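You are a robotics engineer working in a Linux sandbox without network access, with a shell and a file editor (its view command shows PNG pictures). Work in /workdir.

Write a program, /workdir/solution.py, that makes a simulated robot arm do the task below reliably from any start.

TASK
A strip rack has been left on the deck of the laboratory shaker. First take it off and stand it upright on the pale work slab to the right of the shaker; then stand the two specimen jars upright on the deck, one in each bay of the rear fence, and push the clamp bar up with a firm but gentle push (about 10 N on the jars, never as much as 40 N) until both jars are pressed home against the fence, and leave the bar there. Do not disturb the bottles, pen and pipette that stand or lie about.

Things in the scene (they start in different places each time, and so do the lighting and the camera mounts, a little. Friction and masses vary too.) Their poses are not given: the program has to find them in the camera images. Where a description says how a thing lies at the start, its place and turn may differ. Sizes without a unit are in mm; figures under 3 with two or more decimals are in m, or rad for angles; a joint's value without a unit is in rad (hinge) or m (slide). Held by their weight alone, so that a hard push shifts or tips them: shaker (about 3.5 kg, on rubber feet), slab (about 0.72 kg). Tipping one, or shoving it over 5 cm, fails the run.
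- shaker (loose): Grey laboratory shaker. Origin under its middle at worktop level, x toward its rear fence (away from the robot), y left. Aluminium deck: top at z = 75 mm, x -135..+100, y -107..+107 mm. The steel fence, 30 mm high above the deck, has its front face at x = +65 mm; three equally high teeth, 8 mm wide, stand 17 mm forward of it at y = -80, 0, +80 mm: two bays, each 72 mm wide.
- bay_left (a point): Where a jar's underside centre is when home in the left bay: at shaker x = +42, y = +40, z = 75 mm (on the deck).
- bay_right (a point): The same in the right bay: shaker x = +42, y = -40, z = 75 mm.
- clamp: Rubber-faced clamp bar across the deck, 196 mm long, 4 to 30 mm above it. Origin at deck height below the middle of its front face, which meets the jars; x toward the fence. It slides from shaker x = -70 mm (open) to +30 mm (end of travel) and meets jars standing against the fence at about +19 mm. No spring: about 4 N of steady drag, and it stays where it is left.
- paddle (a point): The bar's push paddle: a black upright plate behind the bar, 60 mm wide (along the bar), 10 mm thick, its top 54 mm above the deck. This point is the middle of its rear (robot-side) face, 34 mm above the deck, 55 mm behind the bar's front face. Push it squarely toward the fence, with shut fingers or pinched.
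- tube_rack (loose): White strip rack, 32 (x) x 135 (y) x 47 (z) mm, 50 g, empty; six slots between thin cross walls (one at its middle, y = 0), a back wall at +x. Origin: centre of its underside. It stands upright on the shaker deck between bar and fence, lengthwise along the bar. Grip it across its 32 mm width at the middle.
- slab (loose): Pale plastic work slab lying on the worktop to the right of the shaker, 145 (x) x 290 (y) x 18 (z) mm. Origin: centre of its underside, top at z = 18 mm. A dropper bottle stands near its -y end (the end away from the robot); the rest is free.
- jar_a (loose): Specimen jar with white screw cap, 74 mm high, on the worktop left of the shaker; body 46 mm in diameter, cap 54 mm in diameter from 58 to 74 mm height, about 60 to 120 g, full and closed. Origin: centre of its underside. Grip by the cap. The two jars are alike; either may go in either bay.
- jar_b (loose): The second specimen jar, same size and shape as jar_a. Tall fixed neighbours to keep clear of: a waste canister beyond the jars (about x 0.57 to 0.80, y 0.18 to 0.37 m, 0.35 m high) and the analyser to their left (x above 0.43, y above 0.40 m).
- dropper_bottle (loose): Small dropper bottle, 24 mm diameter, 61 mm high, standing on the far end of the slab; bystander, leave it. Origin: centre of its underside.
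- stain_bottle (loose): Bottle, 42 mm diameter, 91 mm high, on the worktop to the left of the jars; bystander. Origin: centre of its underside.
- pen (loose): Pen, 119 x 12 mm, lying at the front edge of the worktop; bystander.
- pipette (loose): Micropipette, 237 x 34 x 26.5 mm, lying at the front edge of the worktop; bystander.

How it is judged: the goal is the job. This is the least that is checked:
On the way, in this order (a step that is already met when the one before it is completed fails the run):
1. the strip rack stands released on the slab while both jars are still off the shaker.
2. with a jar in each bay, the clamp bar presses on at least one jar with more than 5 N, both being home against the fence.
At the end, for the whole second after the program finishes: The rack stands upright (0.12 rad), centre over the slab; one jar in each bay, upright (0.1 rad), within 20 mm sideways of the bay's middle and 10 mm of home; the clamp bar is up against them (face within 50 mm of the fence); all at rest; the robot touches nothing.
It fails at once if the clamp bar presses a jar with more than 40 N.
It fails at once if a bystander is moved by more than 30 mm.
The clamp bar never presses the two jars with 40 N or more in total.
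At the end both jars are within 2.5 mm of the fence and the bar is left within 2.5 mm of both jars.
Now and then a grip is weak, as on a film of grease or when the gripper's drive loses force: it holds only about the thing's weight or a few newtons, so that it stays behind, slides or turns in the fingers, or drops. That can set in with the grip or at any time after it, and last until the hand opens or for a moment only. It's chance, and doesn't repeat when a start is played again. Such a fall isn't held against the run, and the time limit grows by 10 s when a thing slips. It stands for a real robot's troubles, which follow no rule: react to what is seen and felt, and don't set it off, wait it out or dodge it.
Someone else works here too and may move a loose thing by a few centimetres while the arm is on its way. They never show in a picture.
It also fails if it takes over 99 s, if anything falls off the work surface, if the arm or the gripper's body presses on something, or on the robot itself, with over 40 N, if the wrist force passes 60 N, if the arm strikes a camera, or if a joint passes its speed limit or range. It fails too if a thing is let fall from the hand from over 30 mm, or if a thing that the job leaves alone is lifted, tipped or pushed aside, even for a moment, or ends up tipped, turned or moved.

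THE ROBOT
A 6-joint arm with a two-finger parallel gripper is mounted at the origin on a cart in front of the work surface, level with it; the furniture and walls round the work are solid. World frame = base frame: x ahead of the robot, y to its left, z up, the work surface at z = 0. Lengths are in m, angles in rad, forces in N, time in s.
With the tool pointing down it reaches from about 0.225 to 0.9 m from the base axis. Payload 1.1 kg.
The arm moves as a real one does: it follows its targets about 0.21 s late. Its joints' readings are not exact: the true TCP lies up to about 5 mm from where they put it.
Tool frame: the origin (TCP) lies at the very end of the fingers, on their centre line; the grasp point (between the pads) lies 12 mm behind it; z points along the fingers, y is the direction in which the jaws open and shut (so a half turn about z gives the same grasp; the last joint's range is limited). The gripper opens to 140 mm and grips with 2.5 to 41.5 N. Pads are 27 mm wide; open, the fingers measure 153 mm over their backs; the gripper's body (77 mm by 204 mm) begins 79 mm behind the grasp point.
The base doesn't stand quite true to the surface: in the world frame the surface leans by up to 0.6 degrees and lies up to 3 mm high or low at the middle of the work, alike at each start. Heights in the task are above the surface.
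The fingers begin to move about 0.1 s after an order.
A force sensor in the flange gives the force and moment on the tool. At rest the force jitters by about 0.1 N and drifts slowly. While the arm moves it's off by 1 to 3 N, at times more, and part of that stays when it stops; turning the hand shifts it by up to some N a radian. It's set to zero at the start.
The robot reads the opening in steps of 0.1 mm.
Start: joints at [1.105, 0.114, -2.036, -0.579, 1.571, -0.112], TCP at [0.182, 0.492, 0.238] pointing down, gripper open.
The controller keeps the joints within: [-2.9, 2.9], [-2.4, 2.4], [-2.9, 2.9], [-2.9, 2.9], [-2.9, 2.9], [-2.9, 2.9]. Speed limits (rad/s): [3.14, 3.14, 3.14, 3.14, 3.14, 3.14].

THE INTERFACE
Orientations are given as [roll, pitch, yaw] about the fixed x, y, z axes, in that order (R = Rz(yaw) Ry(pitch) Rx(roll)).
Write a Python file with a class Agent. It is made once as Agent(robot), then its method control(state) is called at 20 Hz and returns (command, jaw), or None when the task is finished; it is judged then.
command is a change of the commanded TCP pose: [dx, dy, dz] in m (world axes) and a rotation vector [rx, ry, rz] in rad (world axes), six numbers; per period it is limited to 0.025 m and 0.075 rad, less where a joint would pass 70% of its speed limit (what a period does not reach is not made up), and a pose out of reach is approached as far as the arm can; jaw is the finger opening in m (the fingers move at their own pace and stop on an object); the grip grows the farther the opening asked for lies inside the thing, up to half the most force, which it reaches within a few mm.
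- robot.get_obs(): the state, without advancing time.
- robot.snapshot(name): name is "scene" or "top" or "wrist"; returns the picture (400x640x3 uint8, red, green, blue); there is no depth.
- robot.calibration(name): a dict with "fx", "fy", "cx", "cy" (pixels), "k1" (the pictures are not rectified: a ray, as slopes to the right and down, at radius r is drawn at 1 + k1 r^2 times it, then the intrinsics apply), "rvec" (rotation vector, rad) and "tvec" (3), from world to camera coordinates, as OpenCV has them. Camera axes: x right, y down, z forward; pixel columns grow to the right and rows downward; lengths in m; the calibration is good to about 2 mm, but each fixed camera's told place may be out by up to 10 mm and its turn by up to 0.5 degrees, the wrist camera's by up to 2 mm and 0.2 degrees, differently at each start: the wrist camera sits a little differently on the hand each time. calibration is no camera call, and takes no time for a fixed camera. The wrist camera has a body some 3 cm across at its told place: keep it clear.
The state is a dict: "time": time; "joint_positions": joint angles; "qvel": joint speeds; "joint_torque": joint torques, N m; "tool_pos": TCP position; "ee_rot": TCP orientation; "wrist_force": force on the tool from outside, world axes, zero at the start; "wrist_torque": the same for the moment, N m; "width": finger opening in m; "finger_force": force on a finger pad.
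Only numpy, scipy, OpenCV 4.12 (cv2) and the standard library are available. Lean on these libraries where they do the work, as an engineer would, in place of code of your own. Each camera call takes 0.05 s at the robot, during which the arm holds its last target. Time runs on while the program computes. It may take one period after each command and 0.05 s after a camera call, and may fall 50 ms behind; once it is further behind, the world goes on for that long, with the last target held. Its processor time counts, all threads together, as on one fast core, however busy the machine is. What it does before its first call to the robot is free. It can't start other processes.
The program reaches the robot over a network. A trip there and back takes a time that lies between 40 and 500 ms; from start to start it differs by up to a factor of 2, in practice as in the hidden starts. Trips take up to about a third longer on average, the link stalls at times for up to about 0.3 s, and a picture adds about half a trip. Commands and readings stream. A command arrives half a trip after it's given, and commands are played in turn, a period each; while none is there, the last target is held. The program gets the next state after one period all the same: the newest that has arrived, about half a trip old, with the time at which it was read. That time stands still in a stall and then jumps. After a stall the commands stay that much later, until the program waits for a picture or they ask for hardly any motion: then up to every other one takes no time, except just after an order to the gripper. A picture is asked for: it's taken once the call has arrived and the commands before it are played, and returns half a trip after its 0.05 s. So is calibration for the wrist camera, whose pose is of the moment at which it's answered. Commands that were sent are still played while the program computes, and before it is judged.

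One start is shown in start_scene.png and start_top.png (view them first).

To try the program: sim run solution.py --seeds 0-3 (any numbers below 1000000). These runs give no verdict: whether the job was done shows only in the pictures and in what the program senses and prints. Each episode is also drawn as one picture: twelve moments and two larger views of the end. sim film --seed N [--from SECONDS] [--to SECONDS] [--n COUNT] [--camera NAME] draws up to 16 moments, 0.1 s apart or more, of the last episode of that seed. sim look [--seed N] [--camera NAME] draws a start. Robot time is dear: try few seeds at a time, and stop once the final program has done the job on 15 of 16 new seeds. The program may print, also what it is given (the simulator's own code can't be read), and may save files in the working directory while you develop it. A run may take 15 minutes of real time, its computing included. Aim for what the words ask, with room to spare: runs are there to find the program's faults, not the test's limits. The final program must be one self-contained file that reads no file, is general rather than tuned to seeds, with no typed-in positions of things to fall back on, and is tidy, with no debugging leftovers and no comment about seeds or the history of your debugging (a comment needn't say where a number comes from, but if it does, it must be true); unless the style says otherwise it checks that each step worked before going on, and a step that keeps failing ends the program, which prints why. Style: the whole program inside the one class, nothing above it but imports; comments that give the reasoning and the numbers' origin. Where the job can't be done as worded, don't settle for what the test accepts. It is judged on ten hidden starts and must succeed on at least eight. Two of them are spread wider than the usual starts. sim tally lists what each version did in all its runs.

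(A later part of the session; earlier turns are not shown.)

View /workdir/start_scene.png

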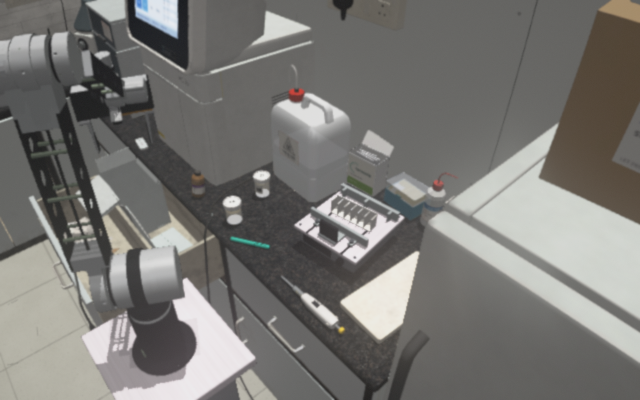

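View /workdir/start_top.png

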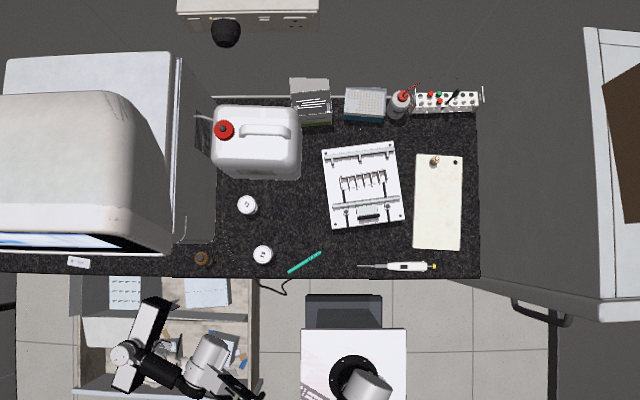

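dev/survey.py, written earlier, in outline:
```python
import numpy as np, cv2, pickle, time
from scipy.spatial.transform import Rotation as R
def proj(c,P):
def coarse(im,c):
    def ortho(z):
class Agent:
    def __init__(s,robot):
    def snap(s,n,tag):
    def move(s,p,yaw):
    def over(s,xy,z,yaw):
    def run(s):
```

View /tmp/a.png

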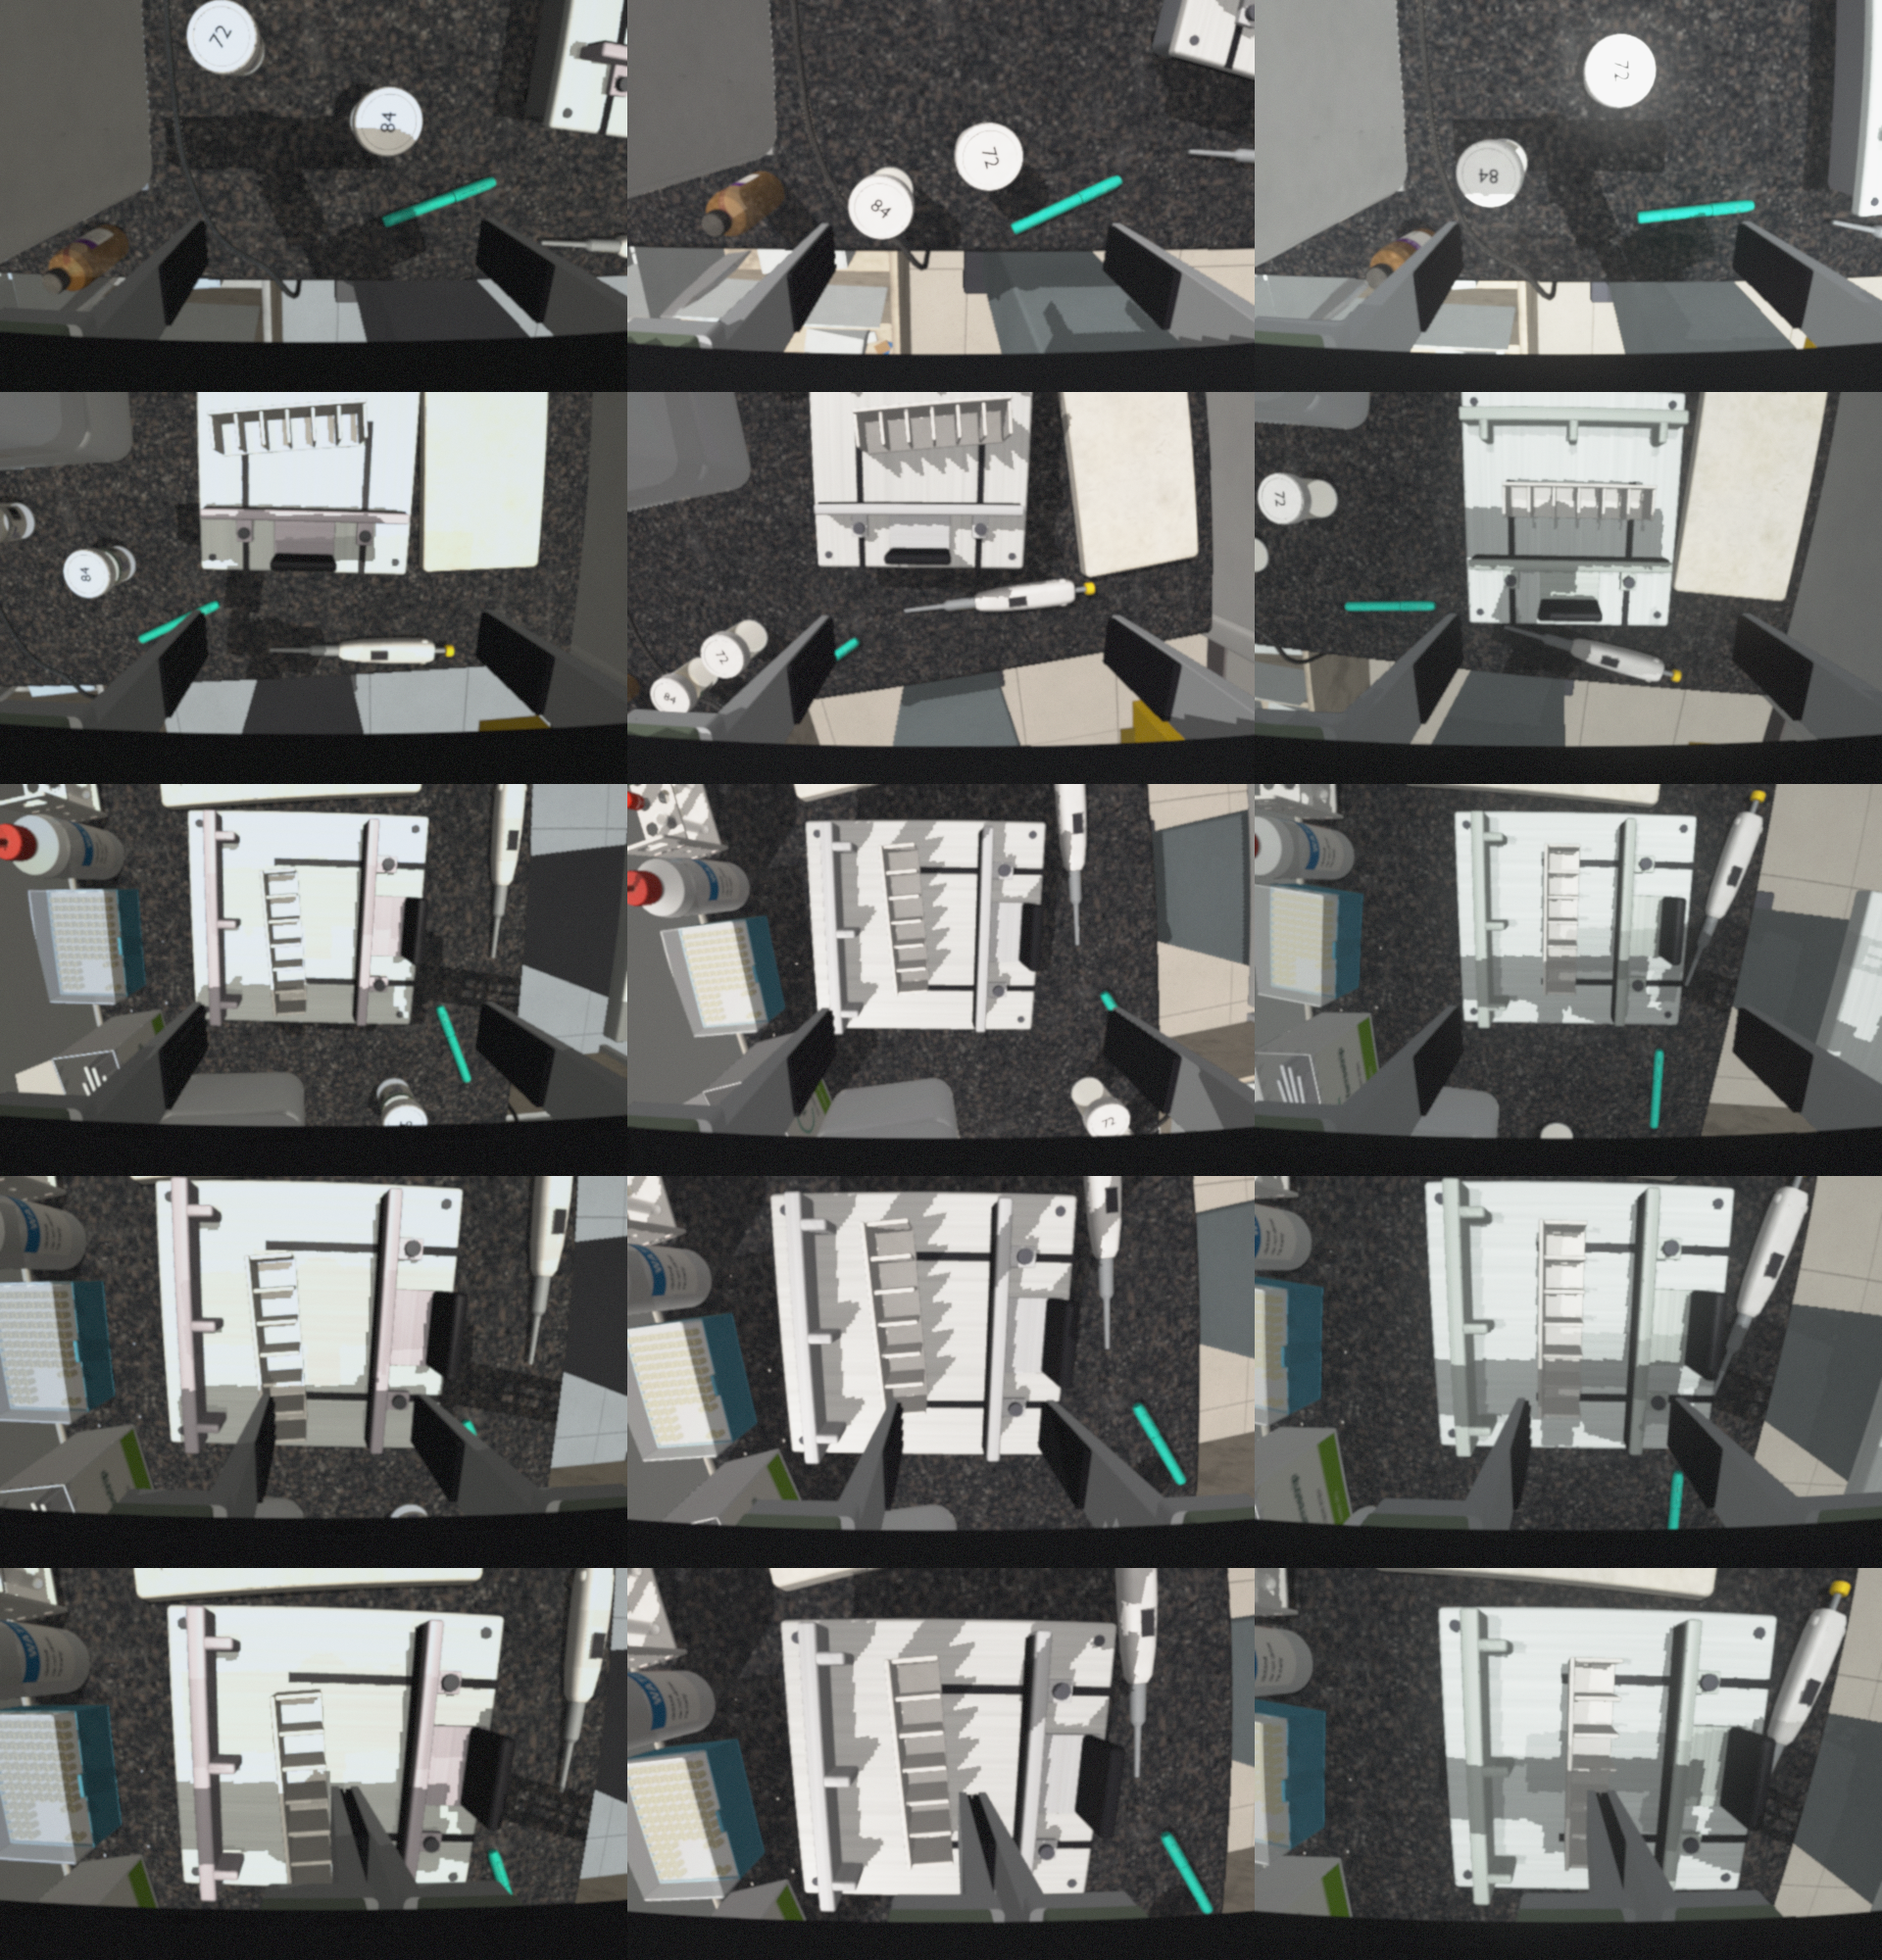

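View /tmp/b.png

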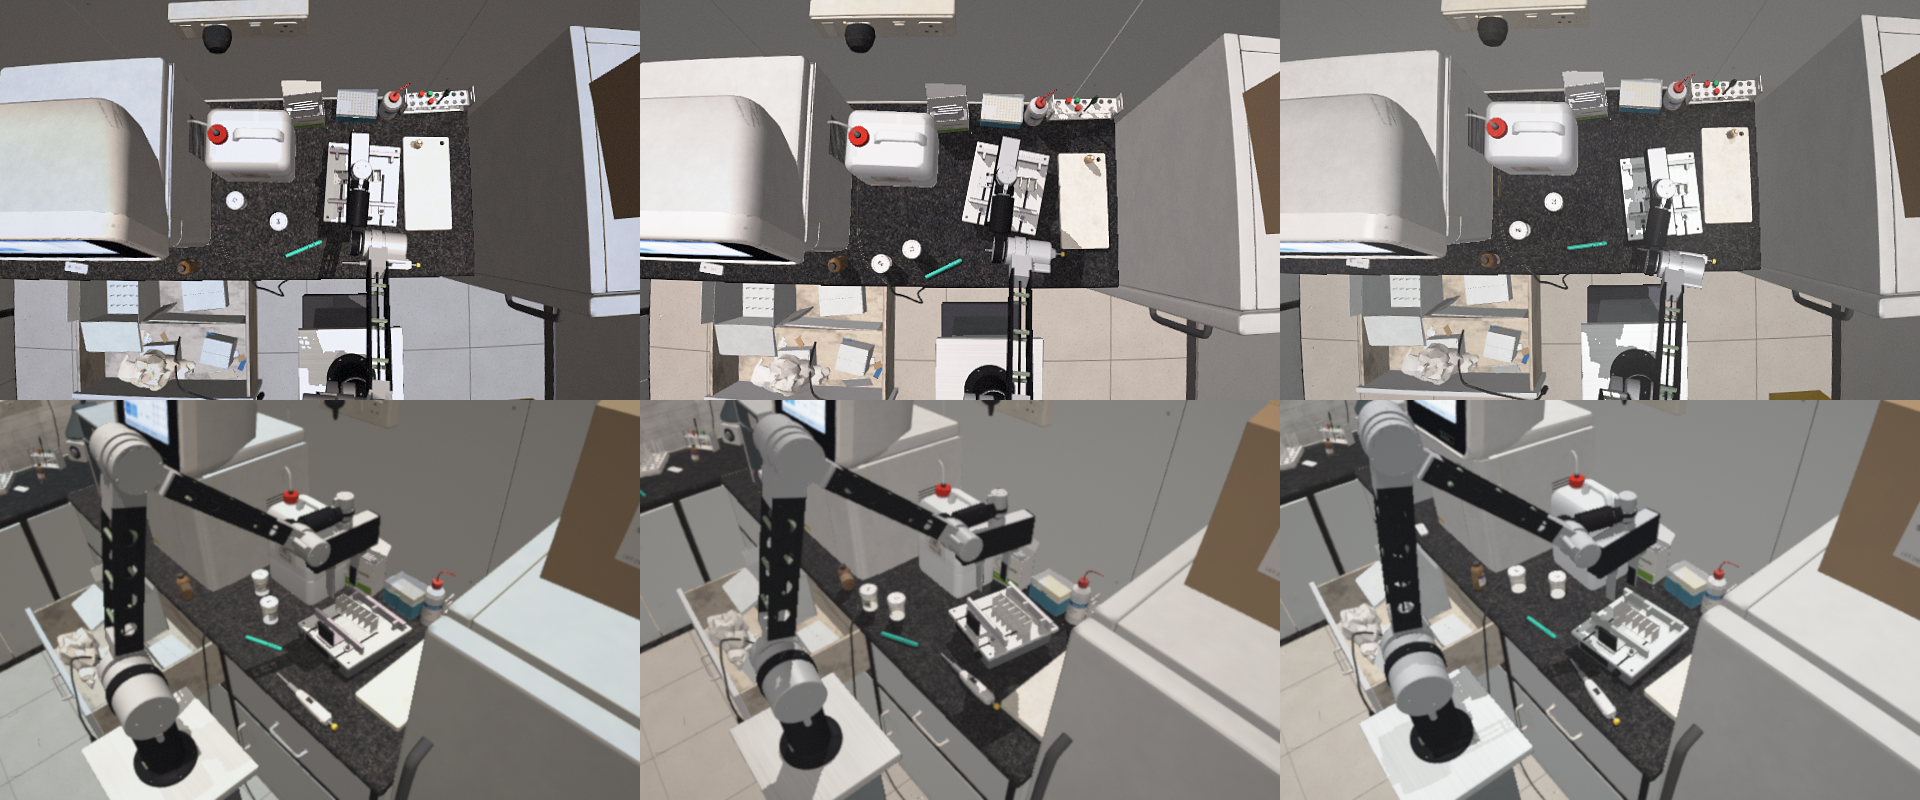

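```bash
cd /workdir; cat > dev/t2.py <<'E'
import sys; sys.path.insert(0,'dev')
from survey import *
import glob
from scipy.optimize import least_squares
D=[pickle.load(open(f,'rb')) for f in sorted(glob.glob('data/survey*'))]
z=lambda a:cv2.resize(a,None,fx=4,fy=4,interpolation=cv2.INTER_CUBIC)
g=lambda i,t:[x[2] for x in D[i][0] if x[0]==t and x[1]=='wrist'][0]
a=np.hstack([z(g(i,'deck2')[30:280,220:370]) for i in range(3)])
b=np.hstack([z(g(0,'deck0')[0:90,200:400]),z(g(1,'deck0')[0:90,220:345]),z(g(2,'deck0')[70:160,240:365])])
cv2.imwrite('/tmp/a.png',np.vstack([a,b])[...,::-1])
L=[l[0] for d in D for l in d[1]]
q=np.array([l['joint_positions'] for l in L]);P=np.array([l['tool_pos'] for l in L])
r=P[:,0]*np.cos(q[:,0])+P[:,1]*np.sin(q[:,0]); lat=-P[:,0]*np.sin(q[:,0])+P[:,1]*np.cos(q[:,0]);print(lat.mean(),lat.std()); print((q[:,1]-q[:,2]+q[:,3])[::80])
def f(v):
    a=q[:,1];b=a-q[:,2];c=b+q[:,3]
    return np.r_[v[0]*np.sin(a)+v[1]*np.sin(b)+v[2]*np.sin(c)+v[3]*np.cos(c)-r, v[4]+v[0]*np.cos(a)+v[1]*np.cos(b)+v[2]*np.cos(c)-v[3]*np.sin(c)-P[:,2]]
o=least_squares(f,[.4,.4,.1,.2,.1]);print(o.x,abs(o.fun).max())
for l in D[0][1][:70:2]: print(l[0]['time'],l[0]['tool_pos'],l[1],l[0]['wrist_force'])
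for l in D[0][1][-60:]: print(l[0]['time'],l[0]['width'],l[2],l[0]['finger_force'],l[0]['wrist_force'],l[0]['tool_pos']-l[1])
E
python3 dev/t2.py
```

View /tmp/a.png

```text
0.05846235168279445 0.00020484414951752405
[1.573  1.5694 1.5679 1.5686 1.5693 1.573  1.5671 1.5704]
[0.4367 0.3802 0.1538 0.233  0.2455] 4.011892030253428e-07
0.0 [0.1815 0.4918 0.2377] [0.1815 0.4918 0.2377] [0. 0. 0.]
0.5583 [0.1815 0.4918 0.2377] [0.1839 0.4875 0.2378] [0.1186 0.0649 0.0612]
0.6667 [0.1816 0.4917 0.2379] [0.1909 0.475  0.2379] [-0.137  -0.1432 -0.0657]
0.775 [0.1836 0.4885 0.2383] [0.202  0.4552 0.2381] [-0.2783  0.2874 -0.4187]
0.8583 [0.1876 0.4816 0.2383] [0.2162 0.4299 0.2384] [ 0.5971  0.7853 -0.5312]
0.9667 [0.1967 0.466  0.2386] [0.2323 0.401  0.2387] [-1.024   1.2135  0.9168]
1.0667 [0.2087 0.4455 0.2391] [0.2492 0.3708 0.239 ] [-1.42    0.8646  0.6332]
1.1667 [0.2233 0.4204 0.2397] [0.2654 0.3419 0.2393] [0.393  0.6203 0.8703]
1.2667 [0.2395 0.3929 0.2405] [0.2796 0.3165 0.2396] [-0.3623  1.5628 -0.1022]
1.3667 [0.2556 0.3645 0.241 ] [0.2906 0.2968 0.2398] [ 1.9887 -0.0629 -0.5307]
1.475 [0.2715 0.3358 0.2413] [0.2976 0.2843 0.24  ] [ 2.6879 -0.3895 -0.145 ]
1.5667 [0.2827 0.3151 0.2414] [0.3  0.28 0.24] [ 2.2418 -0.3804 -0.3307]
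1.6667 [0.2917 0.2982 0.2415] [0.3  0.28 0.24] [ 2.8594  0.0438 -0.6921]
1.7667 [0.2969 0.2881 0.2415] [0.3  0.28 0.24] [ 2.3863 -1.2599  0.6854]
1.875 [0.2991 0.2835 0.2412] [0.3  0.28 0.24] [ 2.3201 -0.0475 -0.3975]
1.9667 [0.2997 0.2821 0.2409] [0.3  0.28 0.24] [ 2.1647 -0.2537  0.3008]
2.0667 [0.3    0.2815 0.2407] [0.3  0.28 0.24] [ 2.4152 -0.1465 -0.0598]
2.1667 [0.3001 0.2812 0.2407] [0.3  0.28 0.24] [ 2.1161  0.012  -0.3881]
2.275 [0.3001 0.281  0.2407] [0.3052 0.2787 0.2374] [ 1.8244  0.127  -0.3495]
2.3667 [0.3004 0.2807 0.2407] [0.3199 0.275  0.2301] [1.6626 0.1013 0.1631]
2.4667 [0.3035 0.2796 0.2392] [0.3415 0.2696 0.2193] [ 0.9831 -0.0615  0.9537]
2.5583 [0.3119 0.2775 0.2347] [0.3663 0.2634 0.2069] [ 1.9225 -0.8185 -0.0746]
2.6667 [0.3292 0.2735 0.2262] [0.39   0.2575 0.195 ] [ 3.0601 -0.0487  1.4208]
2.775 [0.3519 0.2681 0.2148] [0.4085 0.2529 0.1857] [ 3.8552 -0.9225  0.4152]
2.8667 [0.3722 0.263  0.2043] [0.4187 0.2503 0.1807] [ 2.4214 -0.4471 -0.8274]
2.9667 [0.3922 0.2576 0.1937] [0.42 0.25 0.18] [ 5.3423 -1.9125  0.3764]
3.0583 [0.4055 0.2538 0.1863] [0.42 0.25 0.18] [ 4.7523 -1.7727 -0.3954]
3.175 [0.4143 0.2512 0.1816] [0.42 0.25 0.18] [ 4.2639 -2.4372  0.4764]
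3.2667 [0.4175 0.2508 0.1811] [0.42 0.25 0.18] [ 3.1299 -1.1488  0.3749]
3.3667 [0.419  0.2508 0.1813] [0.42 0.25 0.18] [ 3.5337 -1.1681  0.2219]
3.4667 [0.4197 0.2509 0.1813] [0.42 0.25 0.18] [ 3.4275 -1.5313 -0.592 ]
3.8583 [0.4203 0.2507 0.1808] [0.4201 0.2491 0.1803] [ 3.5138 -1.8897 -0.302 ]
3.9583 [0.4203 0.2507 0.1808] [0.4213 0.2421 0.1824] [ 3.257  -1.6858 -0.1014]
4.05 [0.4209 0.2497 0.1809] [0.4235 0.2283 0.1864] [ 3.952  -1.4355  0.0282]
4.15 [0.4223 0.2453 0.1826] [0.4267 0.2085 0.1923] [ 3.7065 -0.934  -0.48  ]
8.225 0.13968 0.14 0.0 [ 3.2726 -6.5757 -0.2474] [-0.0004 -0.0006  0.0005]
8.2833 0.13968 0.14 0.0 [ 2.9414 -6.4478 -0.2366] [-0.0001 -0.0003  0.0006]
8.3333 0.13968 0.14 0.0 [ 3.1363 -6.2277  0.2533] [ 0.     -0.      0.0006]
8.3917 0.13968 0.14 0.0 [ 3.4936 -6.5985 -0.1466] [0.0001 0.0002 0.0007]
8.4417 0.13968 0.14 0.0 [ 3.3652 -6.4451 -0.0838] [0.0002 0.0003 0.0008]
8.4833 0.13968 0.14 0.0 [ 3.3416 -6.4508 -0.006 ] [0.0002 0.0004 0.0008]
8.5333 0.13968 0.14 0.0 [ 3.4087 -6.3596 -0.0174] [0.0003 0.0005 0.0008]
8.5833 0.13968 0.14 0.0 [ 3.6539 -6.2963  0.0324] [0.0003 0.0006 0.0008]
8.8583 0.13968 0.07 0.0 [ 3.2468 -6.43   -0.0363] [0.0003 0.0007 0.0018]
8.9083 0.13968 0.07 0.0 [ 3.2283 -6.5302  0.049 ] [0.0003 0.0007 0.0047]
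8.9583 0.13968 0.07 0.0 [ 3.2332 -6.4227  0.2984] [0.0003 0.0007 0.0095]
9.0083 0.13708800000000002 0.07 0.0 [ 3.2424 -6.5051  0.1858] [0.0004 0.0007 0.0157]
9.05 0.130752 0.07 0.0 [ 3.1604 -6.2775  0.4234] [0.0005 0.0007 0.023 ]
9.1 0.12124800000000001 0.07 0.0 [ 2.7393 -6.3517  0.9842] [0.001  0.0006 0.0306]
9.1583 0.10900800000000001 0.07 0.0 [ 3.2205 -6.0355  1.7763] [0.0013 0.0006 0.0368]
9.2083 0.098208 0.07 0.0 [ 3.0311 -6.2842  0.8201] [0.0013 0.0006 0.0415]
9.2583 0.08726400000000001 0.07 0.0 [ 3.1518 -6.3603  0.9499] [0.0012 0.0006 0.0443]
9.3083 0.07704 0.07 0.0 [ 3.2325 -6.3806  1.0517] [0.001  0.0006 0.0452]
9.3583 0.072432 0.07 0.0 [ 3.7609 -5.6205  1.1503] [0.0009 0.0006 0.044 ]
9.4083 0.07084800000000001 0.07 0.0 [ 3.3648 -6.1023 -0.4496] [0.0009 0.0006 0.0408]
9.4583 0.070272 0.07 0.0 [ 3.0091 -5.7653 -0.0406] [0.0008 0.0006 0.0356]
9.5083 0.070128 0.07 0.0 [ 3.1391 -6.7733  0.241 ] [0.0006 0.0007 0.0286]
9.5583 0.069984 0.07 0.0 [ 3.4626 -6.3882  0.2293] [0.0004 0.0007 0.0213]
9.6083 0.069984 0.07 0.0 [ 3.7482 -6.4865  1.22  ] [0.0002 0.0007 0.0148]
9.6583 0.069984 0.07 0.0 [ 3.4802 -6.6085  0.2618] [-0.      0.0007  0.0097]
9.7167 0.069984 0.07 0.0 [ 3.9461 -5.9425 -0.241 ] [-0.0001  0.0007  0.0057]
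9.7583 0.069984 0.07 0.0 [ 3.7045 -6.3513  0.4083] [0.     0.0007 0.004 ]
9.8 0.069984 0.07 0.0 [ 3.5858 -6.388   0.1946] [0.0002 0.0007 0.0031]
9.8667 0.069984 0.07 0.0 [ 3.234  -5.9961  0.5915] [0.0005 0.0007 0.0024]
9.9083 0.069984 0.07 0.0 [ 3.3764 -6.0644  0.3104] [0.0006 0.0007 0.0022]
9.9583 0.069984 0.07 0.0 [ 3.3838 -6.1581  0.1831] [0.0006 0.0007 0.002 ]
10.0083 0.069984 0.07 0.0 [ 3.4933 -6.3884  0.1118] [0.0006 0.0007 0.0018]
10.0583 0.069984 0.07 0.0 [ 3.5969 -6.5425  0.1004] [0.0006 0.0007 0.0016]
10.1167 0.069984 0.07 0.0 [ 3.7535 -6.2206  0.1498] [0.0005 0.0007 0.0014]
10.7083 0.069984 0 0.0 [ 3.5959 -6.1574  0.1746] [0.0002 0.0011 0.0012]
10.7667 0.069984 0 0.0 [ 3.7142 -6.1977  0.1312] [-0.0005  0.0022  0.0022]
10.8083 0.069984 0 0.0 [ 3.8008 -6.1546  0.0436] [-0.0015  0.0041  0.004 ]
10.8583 0.0684 0 0.0 [ 3.6825 -6.0246  0.0798] [-0.0028  0.0065  0.0063]
10.9167 0.059616 0 0.0 [ 3.313  -6.1756  0.6518] [-0.0043  0.0095  0.0088]
10.9583 0.051552 0 0.0 [ 3.5743 -5.8838  0.6812] [-0.0058  0.0125  0.0114]
11.0083 0.04104 0 0.0 [ 3.2743 -5.9824  0.4248] [-0.0073  0.015   0.0135]
11.05 0.032112 0 0.0 [ 3.5618 -5.7528  1.0088] [-0.0087  0.0172  0.0153]
11.1083 0.01944 0 0.0 [ 3.4474 -5.4042  0.1816] [-0.0093  0.0179  0.0158]
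11.1583 0.008784 0 0.0 [ 3.7819 -5.9325  0.397 ] [-0.0094  0.0181  0.0162]
11.2 0.0036 0 0.0 [ 3.6487 -6.0688  0.4954] [-0.0093  0.018   0.0163]
11.2583 0.001008 0 0.0 [ 2.7487 -5.5997  0.1292] [-0.0082  0.0161  0.0146]
11.3083 0.000432 0 0.0 [ 3.4968 -5.2623 -0.2855] [-0.0071  0.014   0.0128]
11.3667 0.000432 0 0.0 [ 3.1092 -5.9253 -0.4415] [-0.0054  0.0108  0.0097]
11.4083 0.000432 0 0.0 [ 3.441  -5.8773  0.2264] [-0.0042  0.0085  0.0076]
11.4667 0.000432 0 0.0 [ 2.9661 -6.1824  0.6571] [-0.0027  0.0057  0.005 ]
11.5083 0.000432 0 0.0 [ 3.1136 -6.3207 -0.1568] [-0.0019  0.0042  0.0036]
11.5583 0.000432 0 0.0 [ 3.4467 -6.0634  0.0217] [-0.0012  0.0029  0.0024]
11.6083 0.000432 0 0.0 [ 3.7557 -5.6049  0.3713] [-0.0007  0.0021  0.0018]
11.6583 0.000432 0 0.0 [ 3.0861 -5.9758  0.5603] [-0.0003  0.0016  0.0015]
11.7083 0.000432 0 0.0 [ 3.0872 -5.9672  0.4891] [-0.0001  0.0013  0.0013]
11.7667 0.000432 0 0.0 [ 2.5625 -5.9165  0.3067] [0.0002 0.0011 0.0013]
11.8083 0.000432 0 0.0 [ 2.4974 -6.2502  0.0359] [0.0002 0.001  0.0012]
11.8583 0.000432 0 0.0 [ 2.461  -6.1787  0.2206] [0.0003 0.0009 0.0012]
11.9083 0.000432 0 0.0 [ 2.6223 -6.2927  0.1727] [0.0003 0.0009 0.0011]
11.9583 0.000432 0 0.0 [ 2.7105 -5.9627  0.0949] [0.0003 0.0009 0.001 ]
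```

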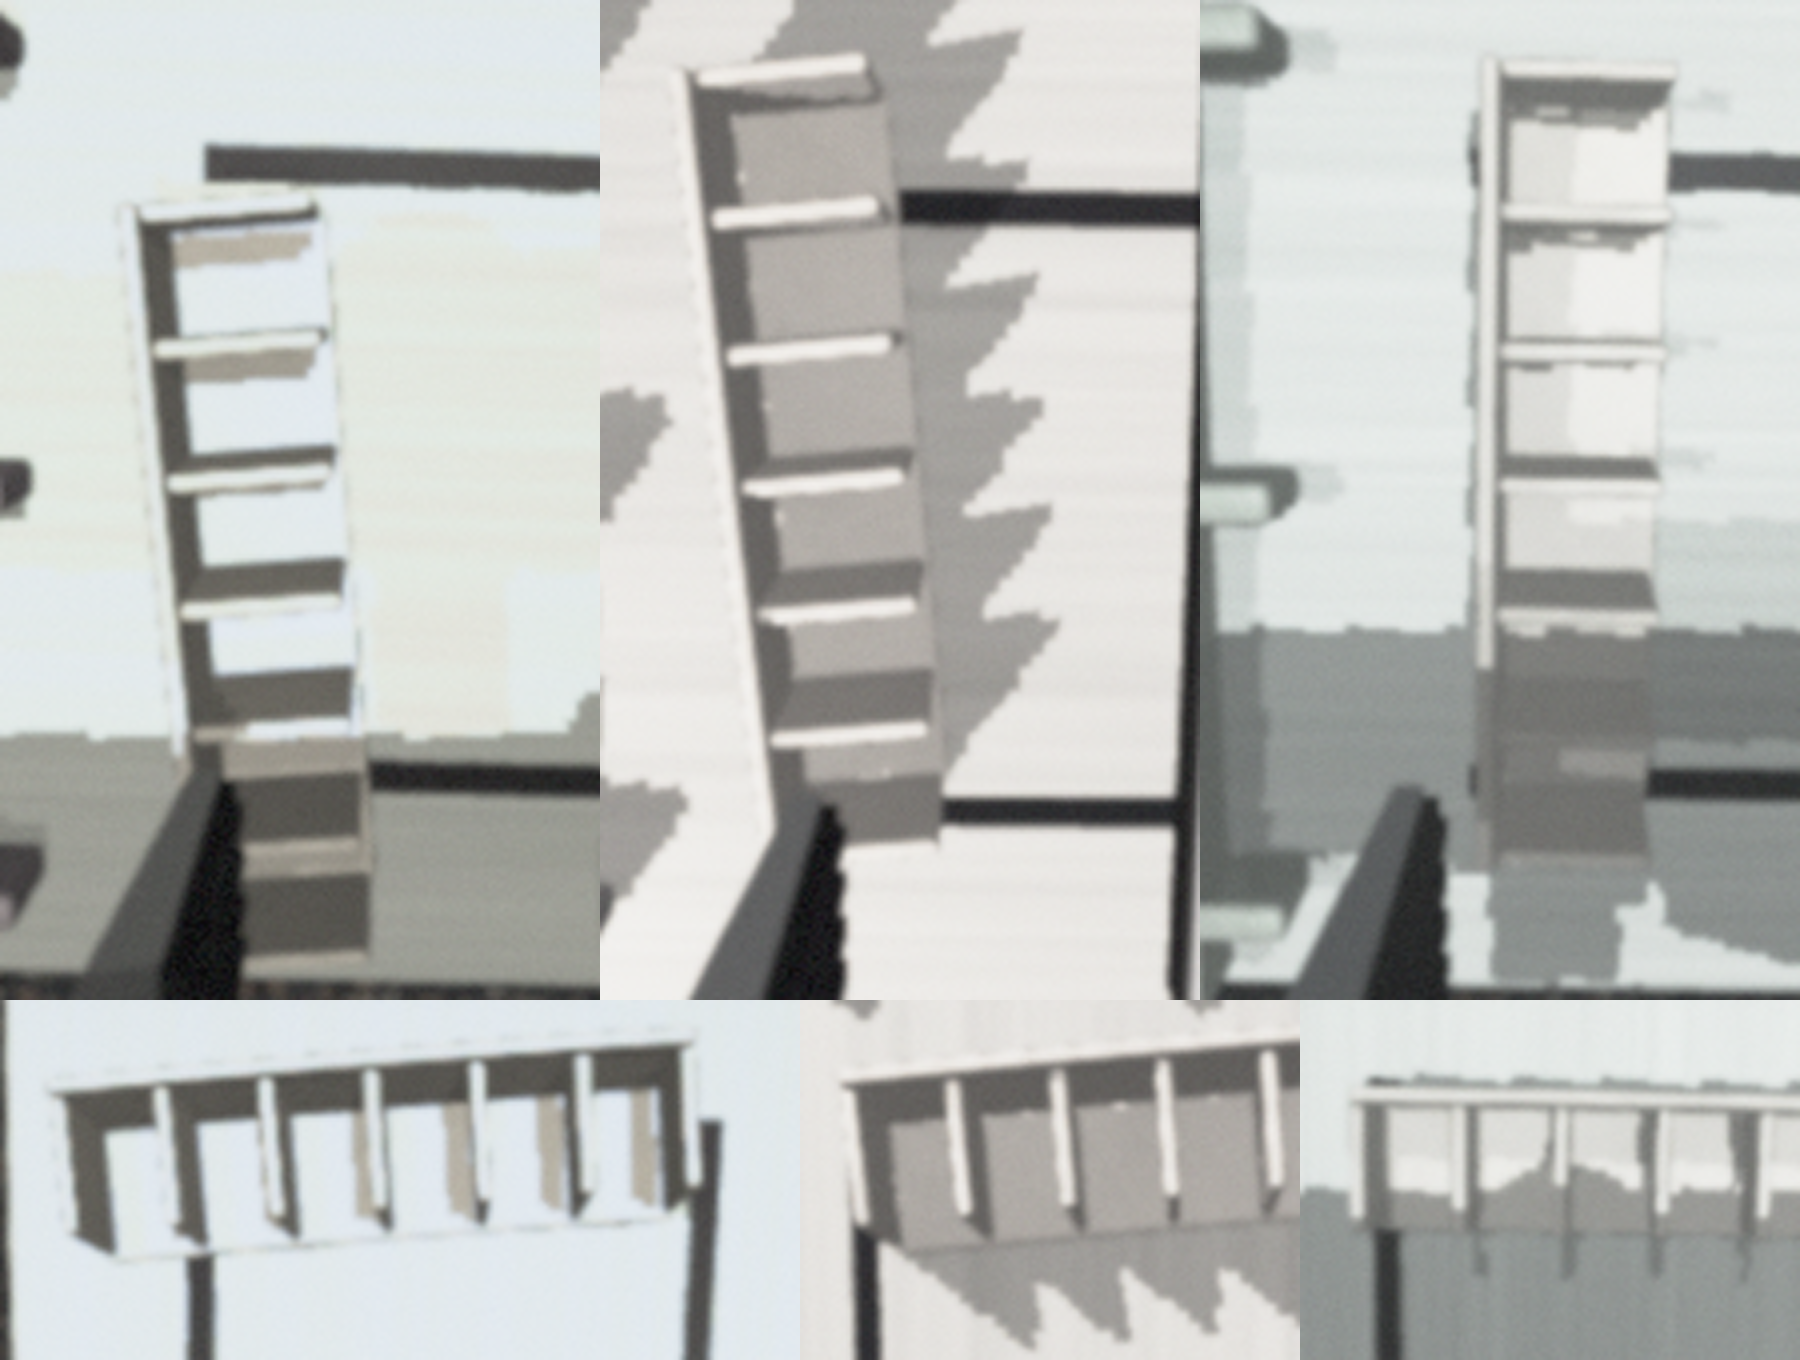

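```bash
cd /workdir; cat > dev/t3.py <<'E'
import sys; sys.path.insert(0,'dev')
from survey import *
import glob
D=[pickle.load(open(f,'rb')) for f in sorted(glob.glob('data/survey*'))]
g=lambda i,t,n='wrist':[x[2:] for x in D[i][0] if x[0]==t and x[1]==n][0]
def orth(im,c,x0,x1,y0,y1,z,res,grid):
    X,Y=np.meshgrid(np.arange(x1,x0,-res),np.arange(y1,y0,-res),indexing='ij'); uv=proj(c,np.stack([X,Y,0*X+z],-1)).astype('f4')
    o=cv2.remap(im[...,::-1],uv[...,0],uv[...,1],cv2.INTER_CUBIC)
    for x in np.arange(0,1,grid):
        r=round((x1-x)/res); cv2.line(o,(0,r),(2000,r),(0,160,0),1); cv2.putText(o,'%.2f'%x,(0,r),0,.4,(0,0,255))
    for y in np.arange(-.5,.8,grid):
        r=round((y1-y)/res); cv2.line(o,(r,0),(r,2000),(0,160,0),1); cv2.putText(o,'%.2f'%y,(r,15),0,.35,(0,0,255))
    return o
cv2.imwrite('/tmp/a.png',np.vstack([np.hstack([orth(*g(i,t,n)[:2],.28,.8,-.45,.5,0,.001,.05) for t,n in(('start','top'),('deck0','wrist'))]) for i in range(3)]))
cv2.imwrite('/tmp/b.png',np.vstack([np.hstack([orth(*g(i,t)[:2],x-.04,x+.04,y-.09,y+.09,.122,.0002,.01)[:400,:900] for t in('deck0','deck1')]) for i,x,y in((0,.61,-.02),(1,.61,-.05),(2,.56,-.08))]))
im,c,st=g(1,'jars'); o=cv2.resize(im[...,::-1],None,fx=3,fy=3,interpolation=cv2.INTER_CUBIC); Rt=R.from_euler('xyz',st['ee_rot'])
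for s in(-1,1):
  for d in (0,.01,.02,.03,.04,.06,.09):
    for t in (0,.0065,.015):
      for x in (.0135,-.0135) if t==0 else (.0135,):
        p=proj(c,Rt.apply([x,s*(.07+t),-d])+st['tool_pos'])*3+1; cv2.circle(o,tuple(p.astype(int)),2,(0,0,255) if t==0 else (0,255,0),-1)
cv2.imwrite('/tmp/c.png',o[600:])
E
python3 dev/t3.py
```

View /tmp/a.png

View /tmp/b.png

View /tmp/c.png

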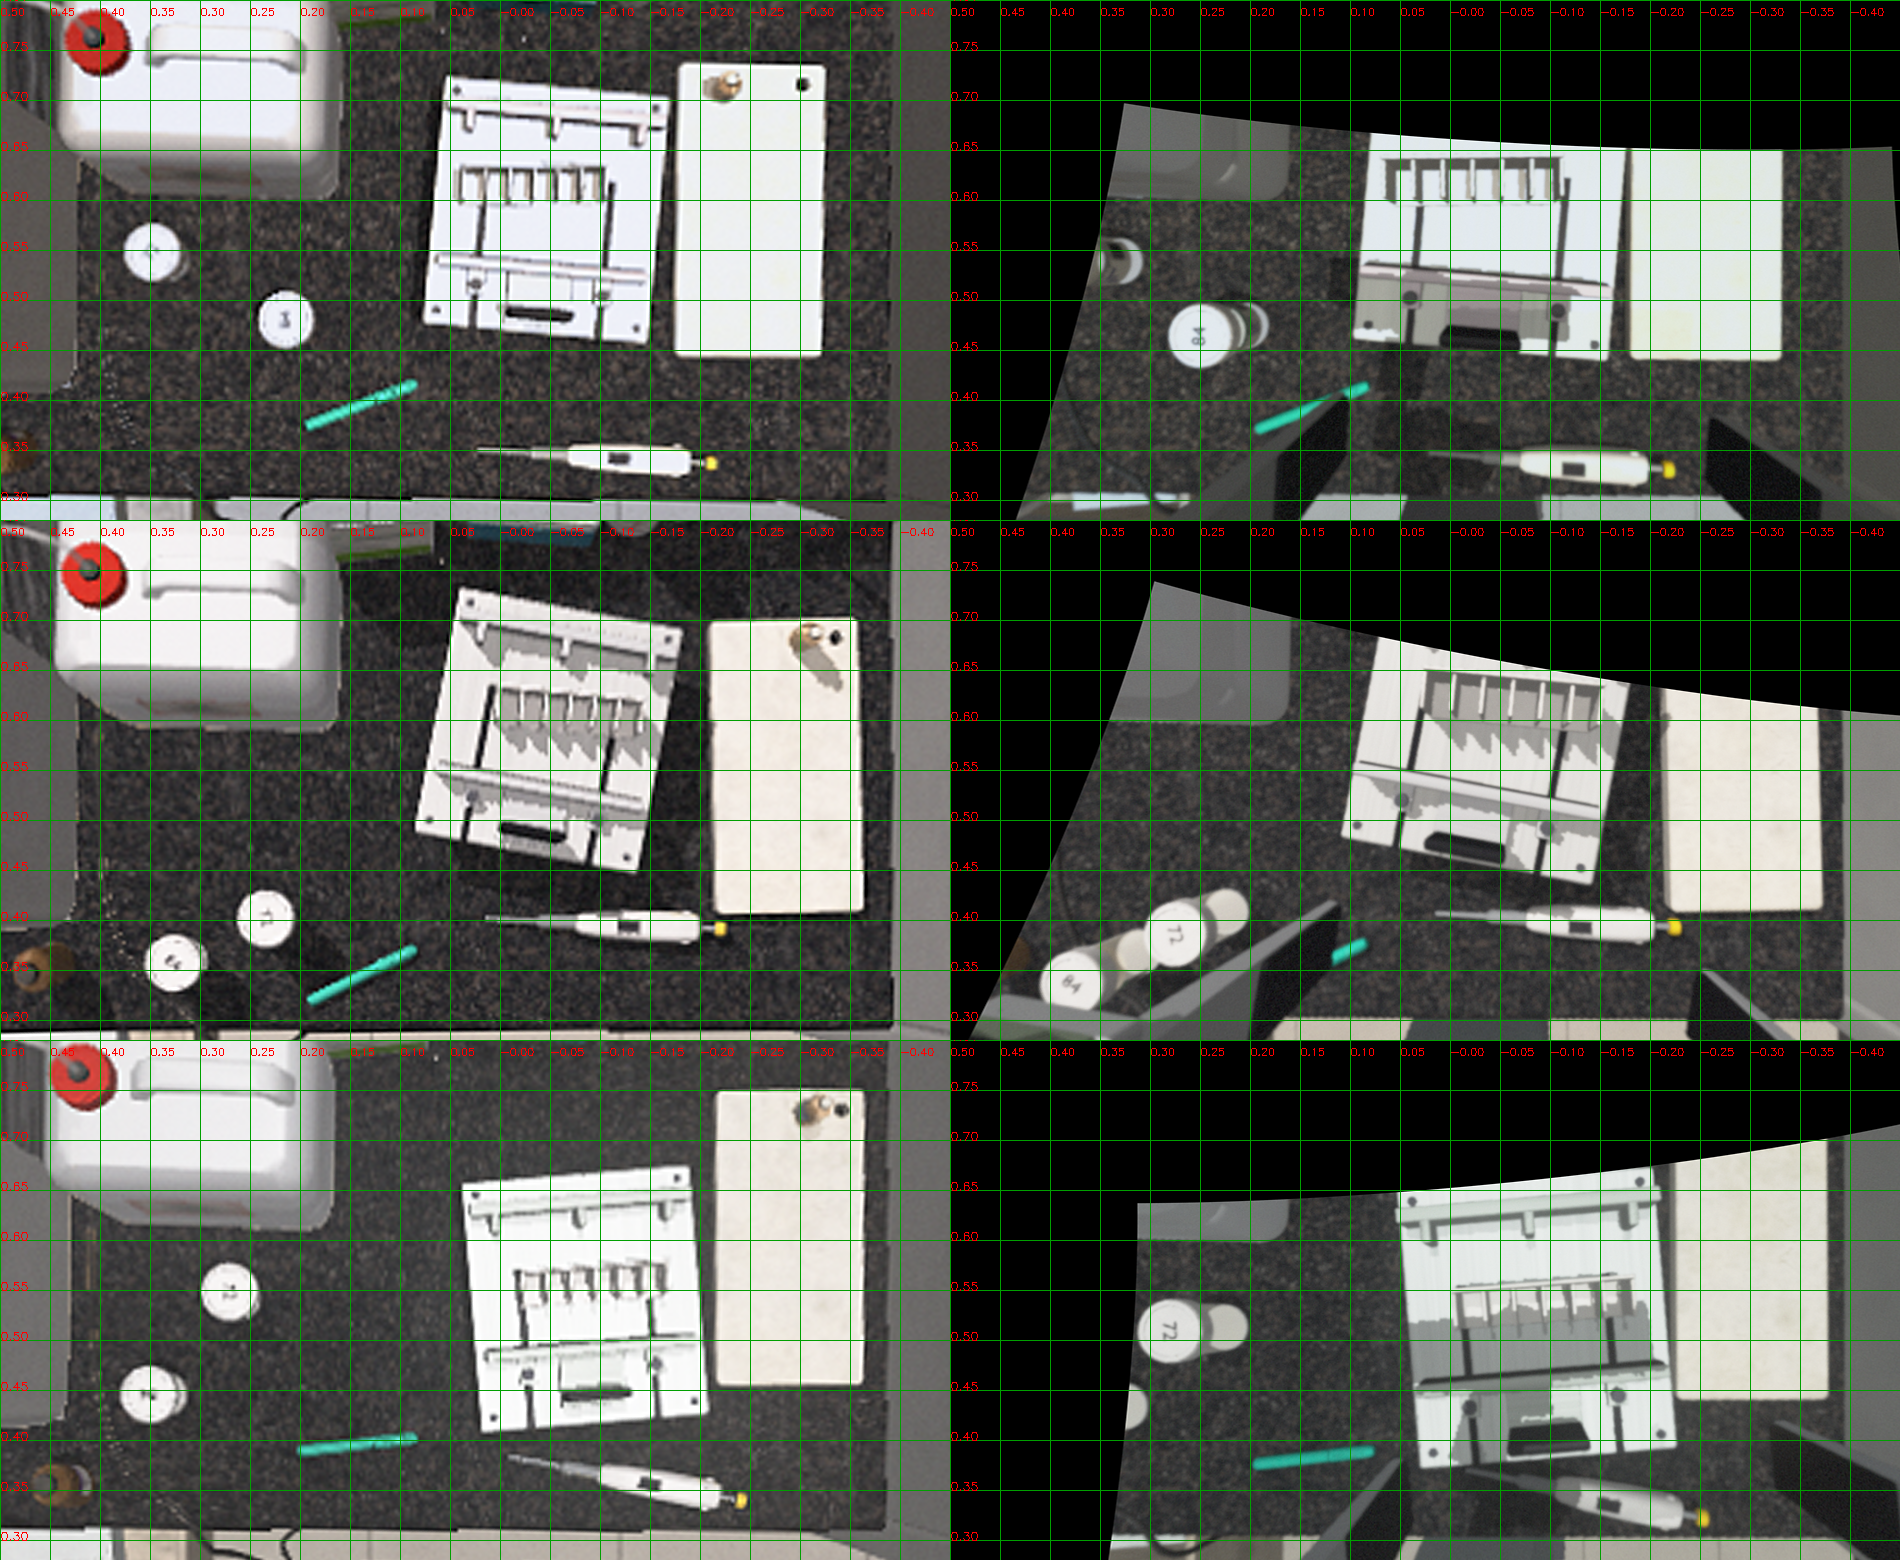

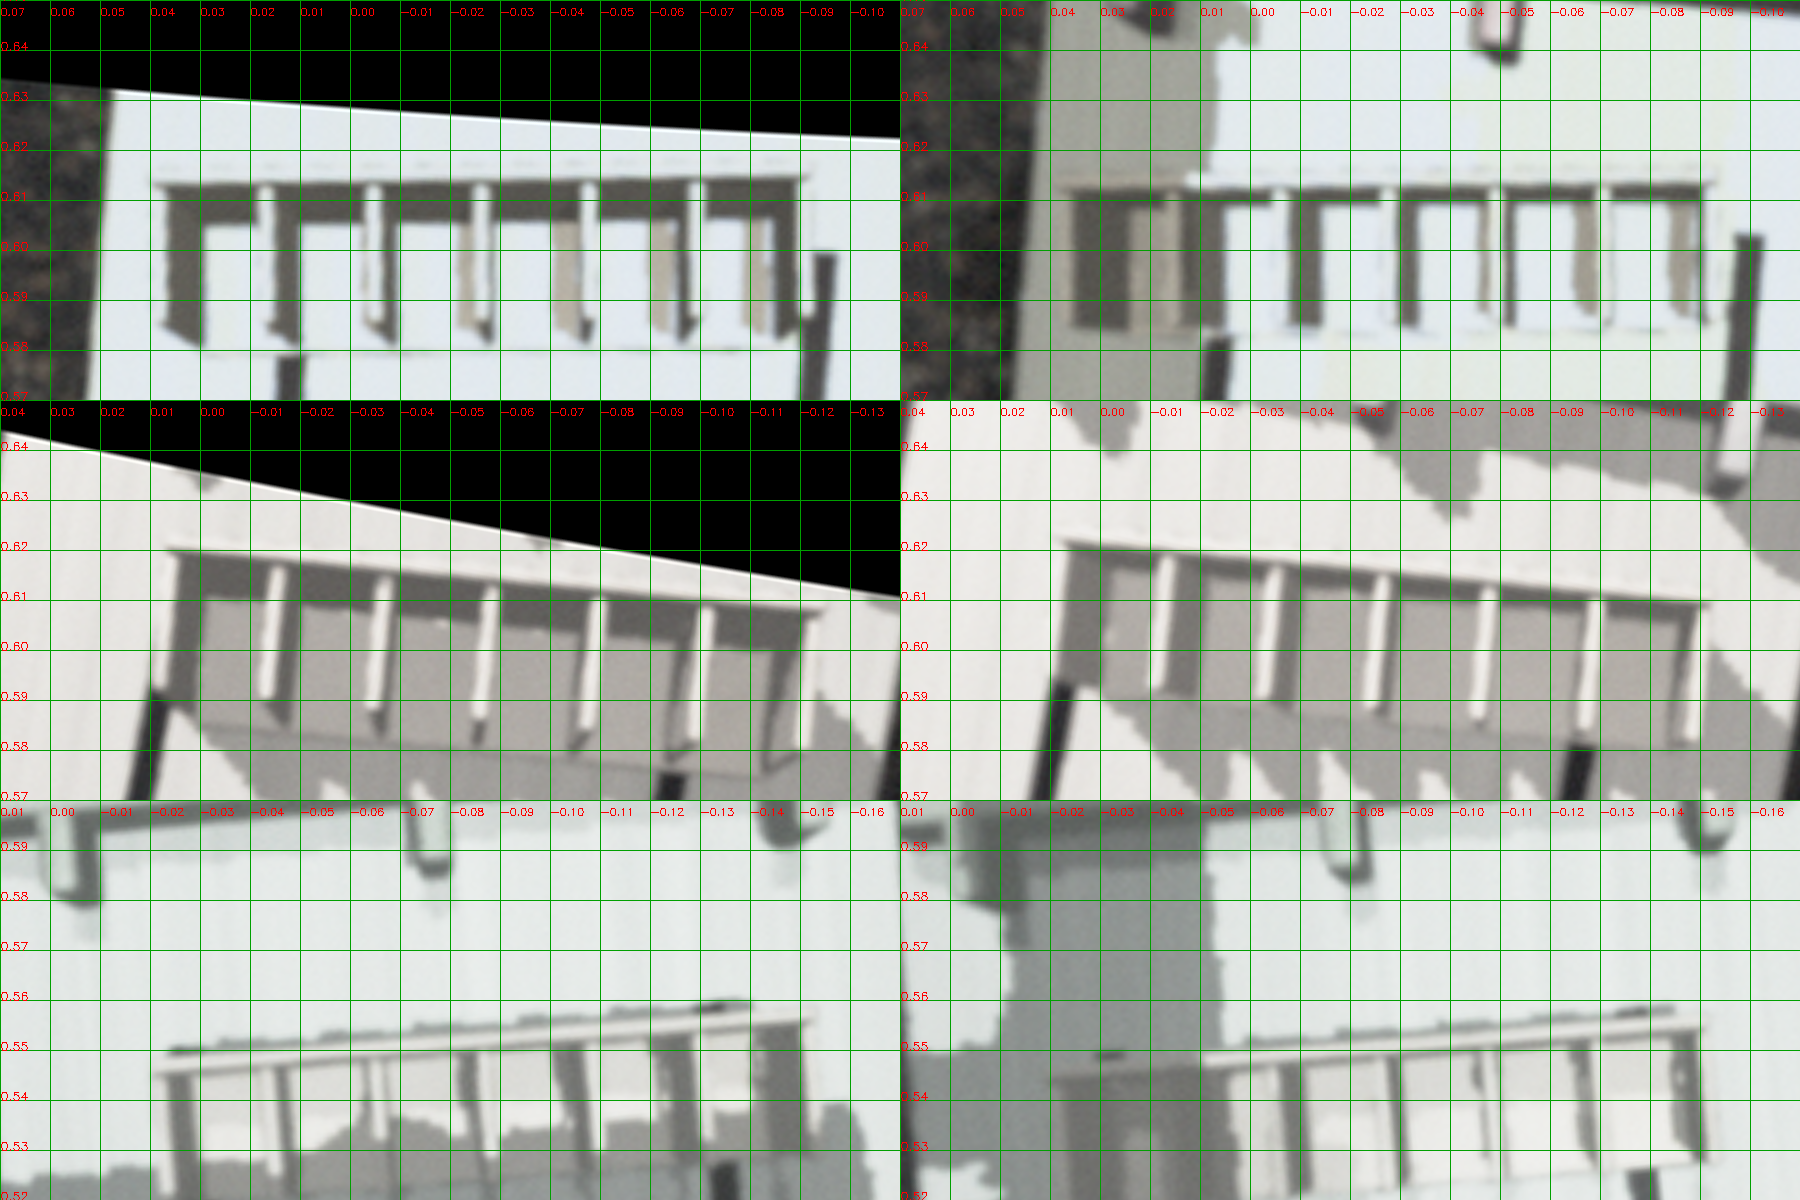

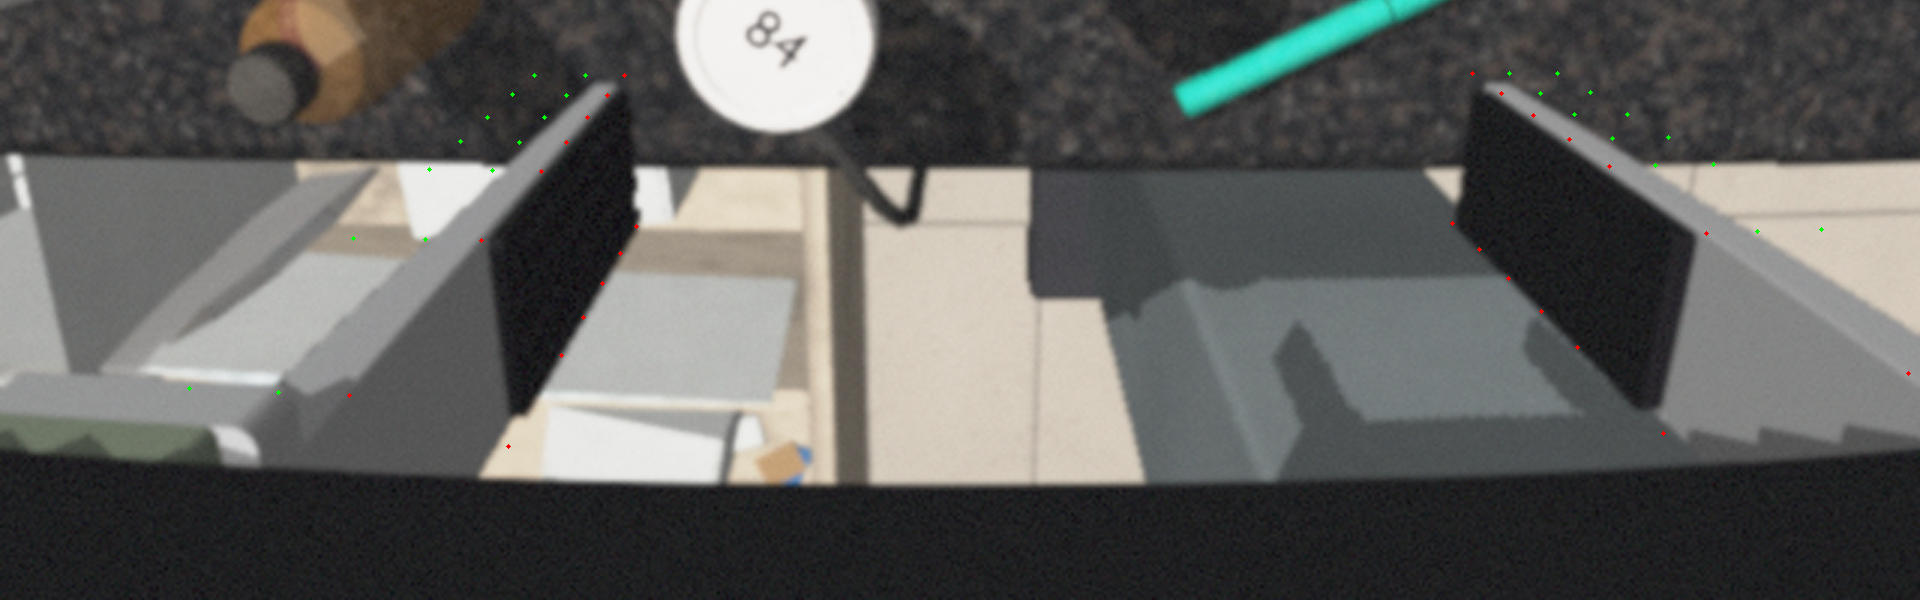

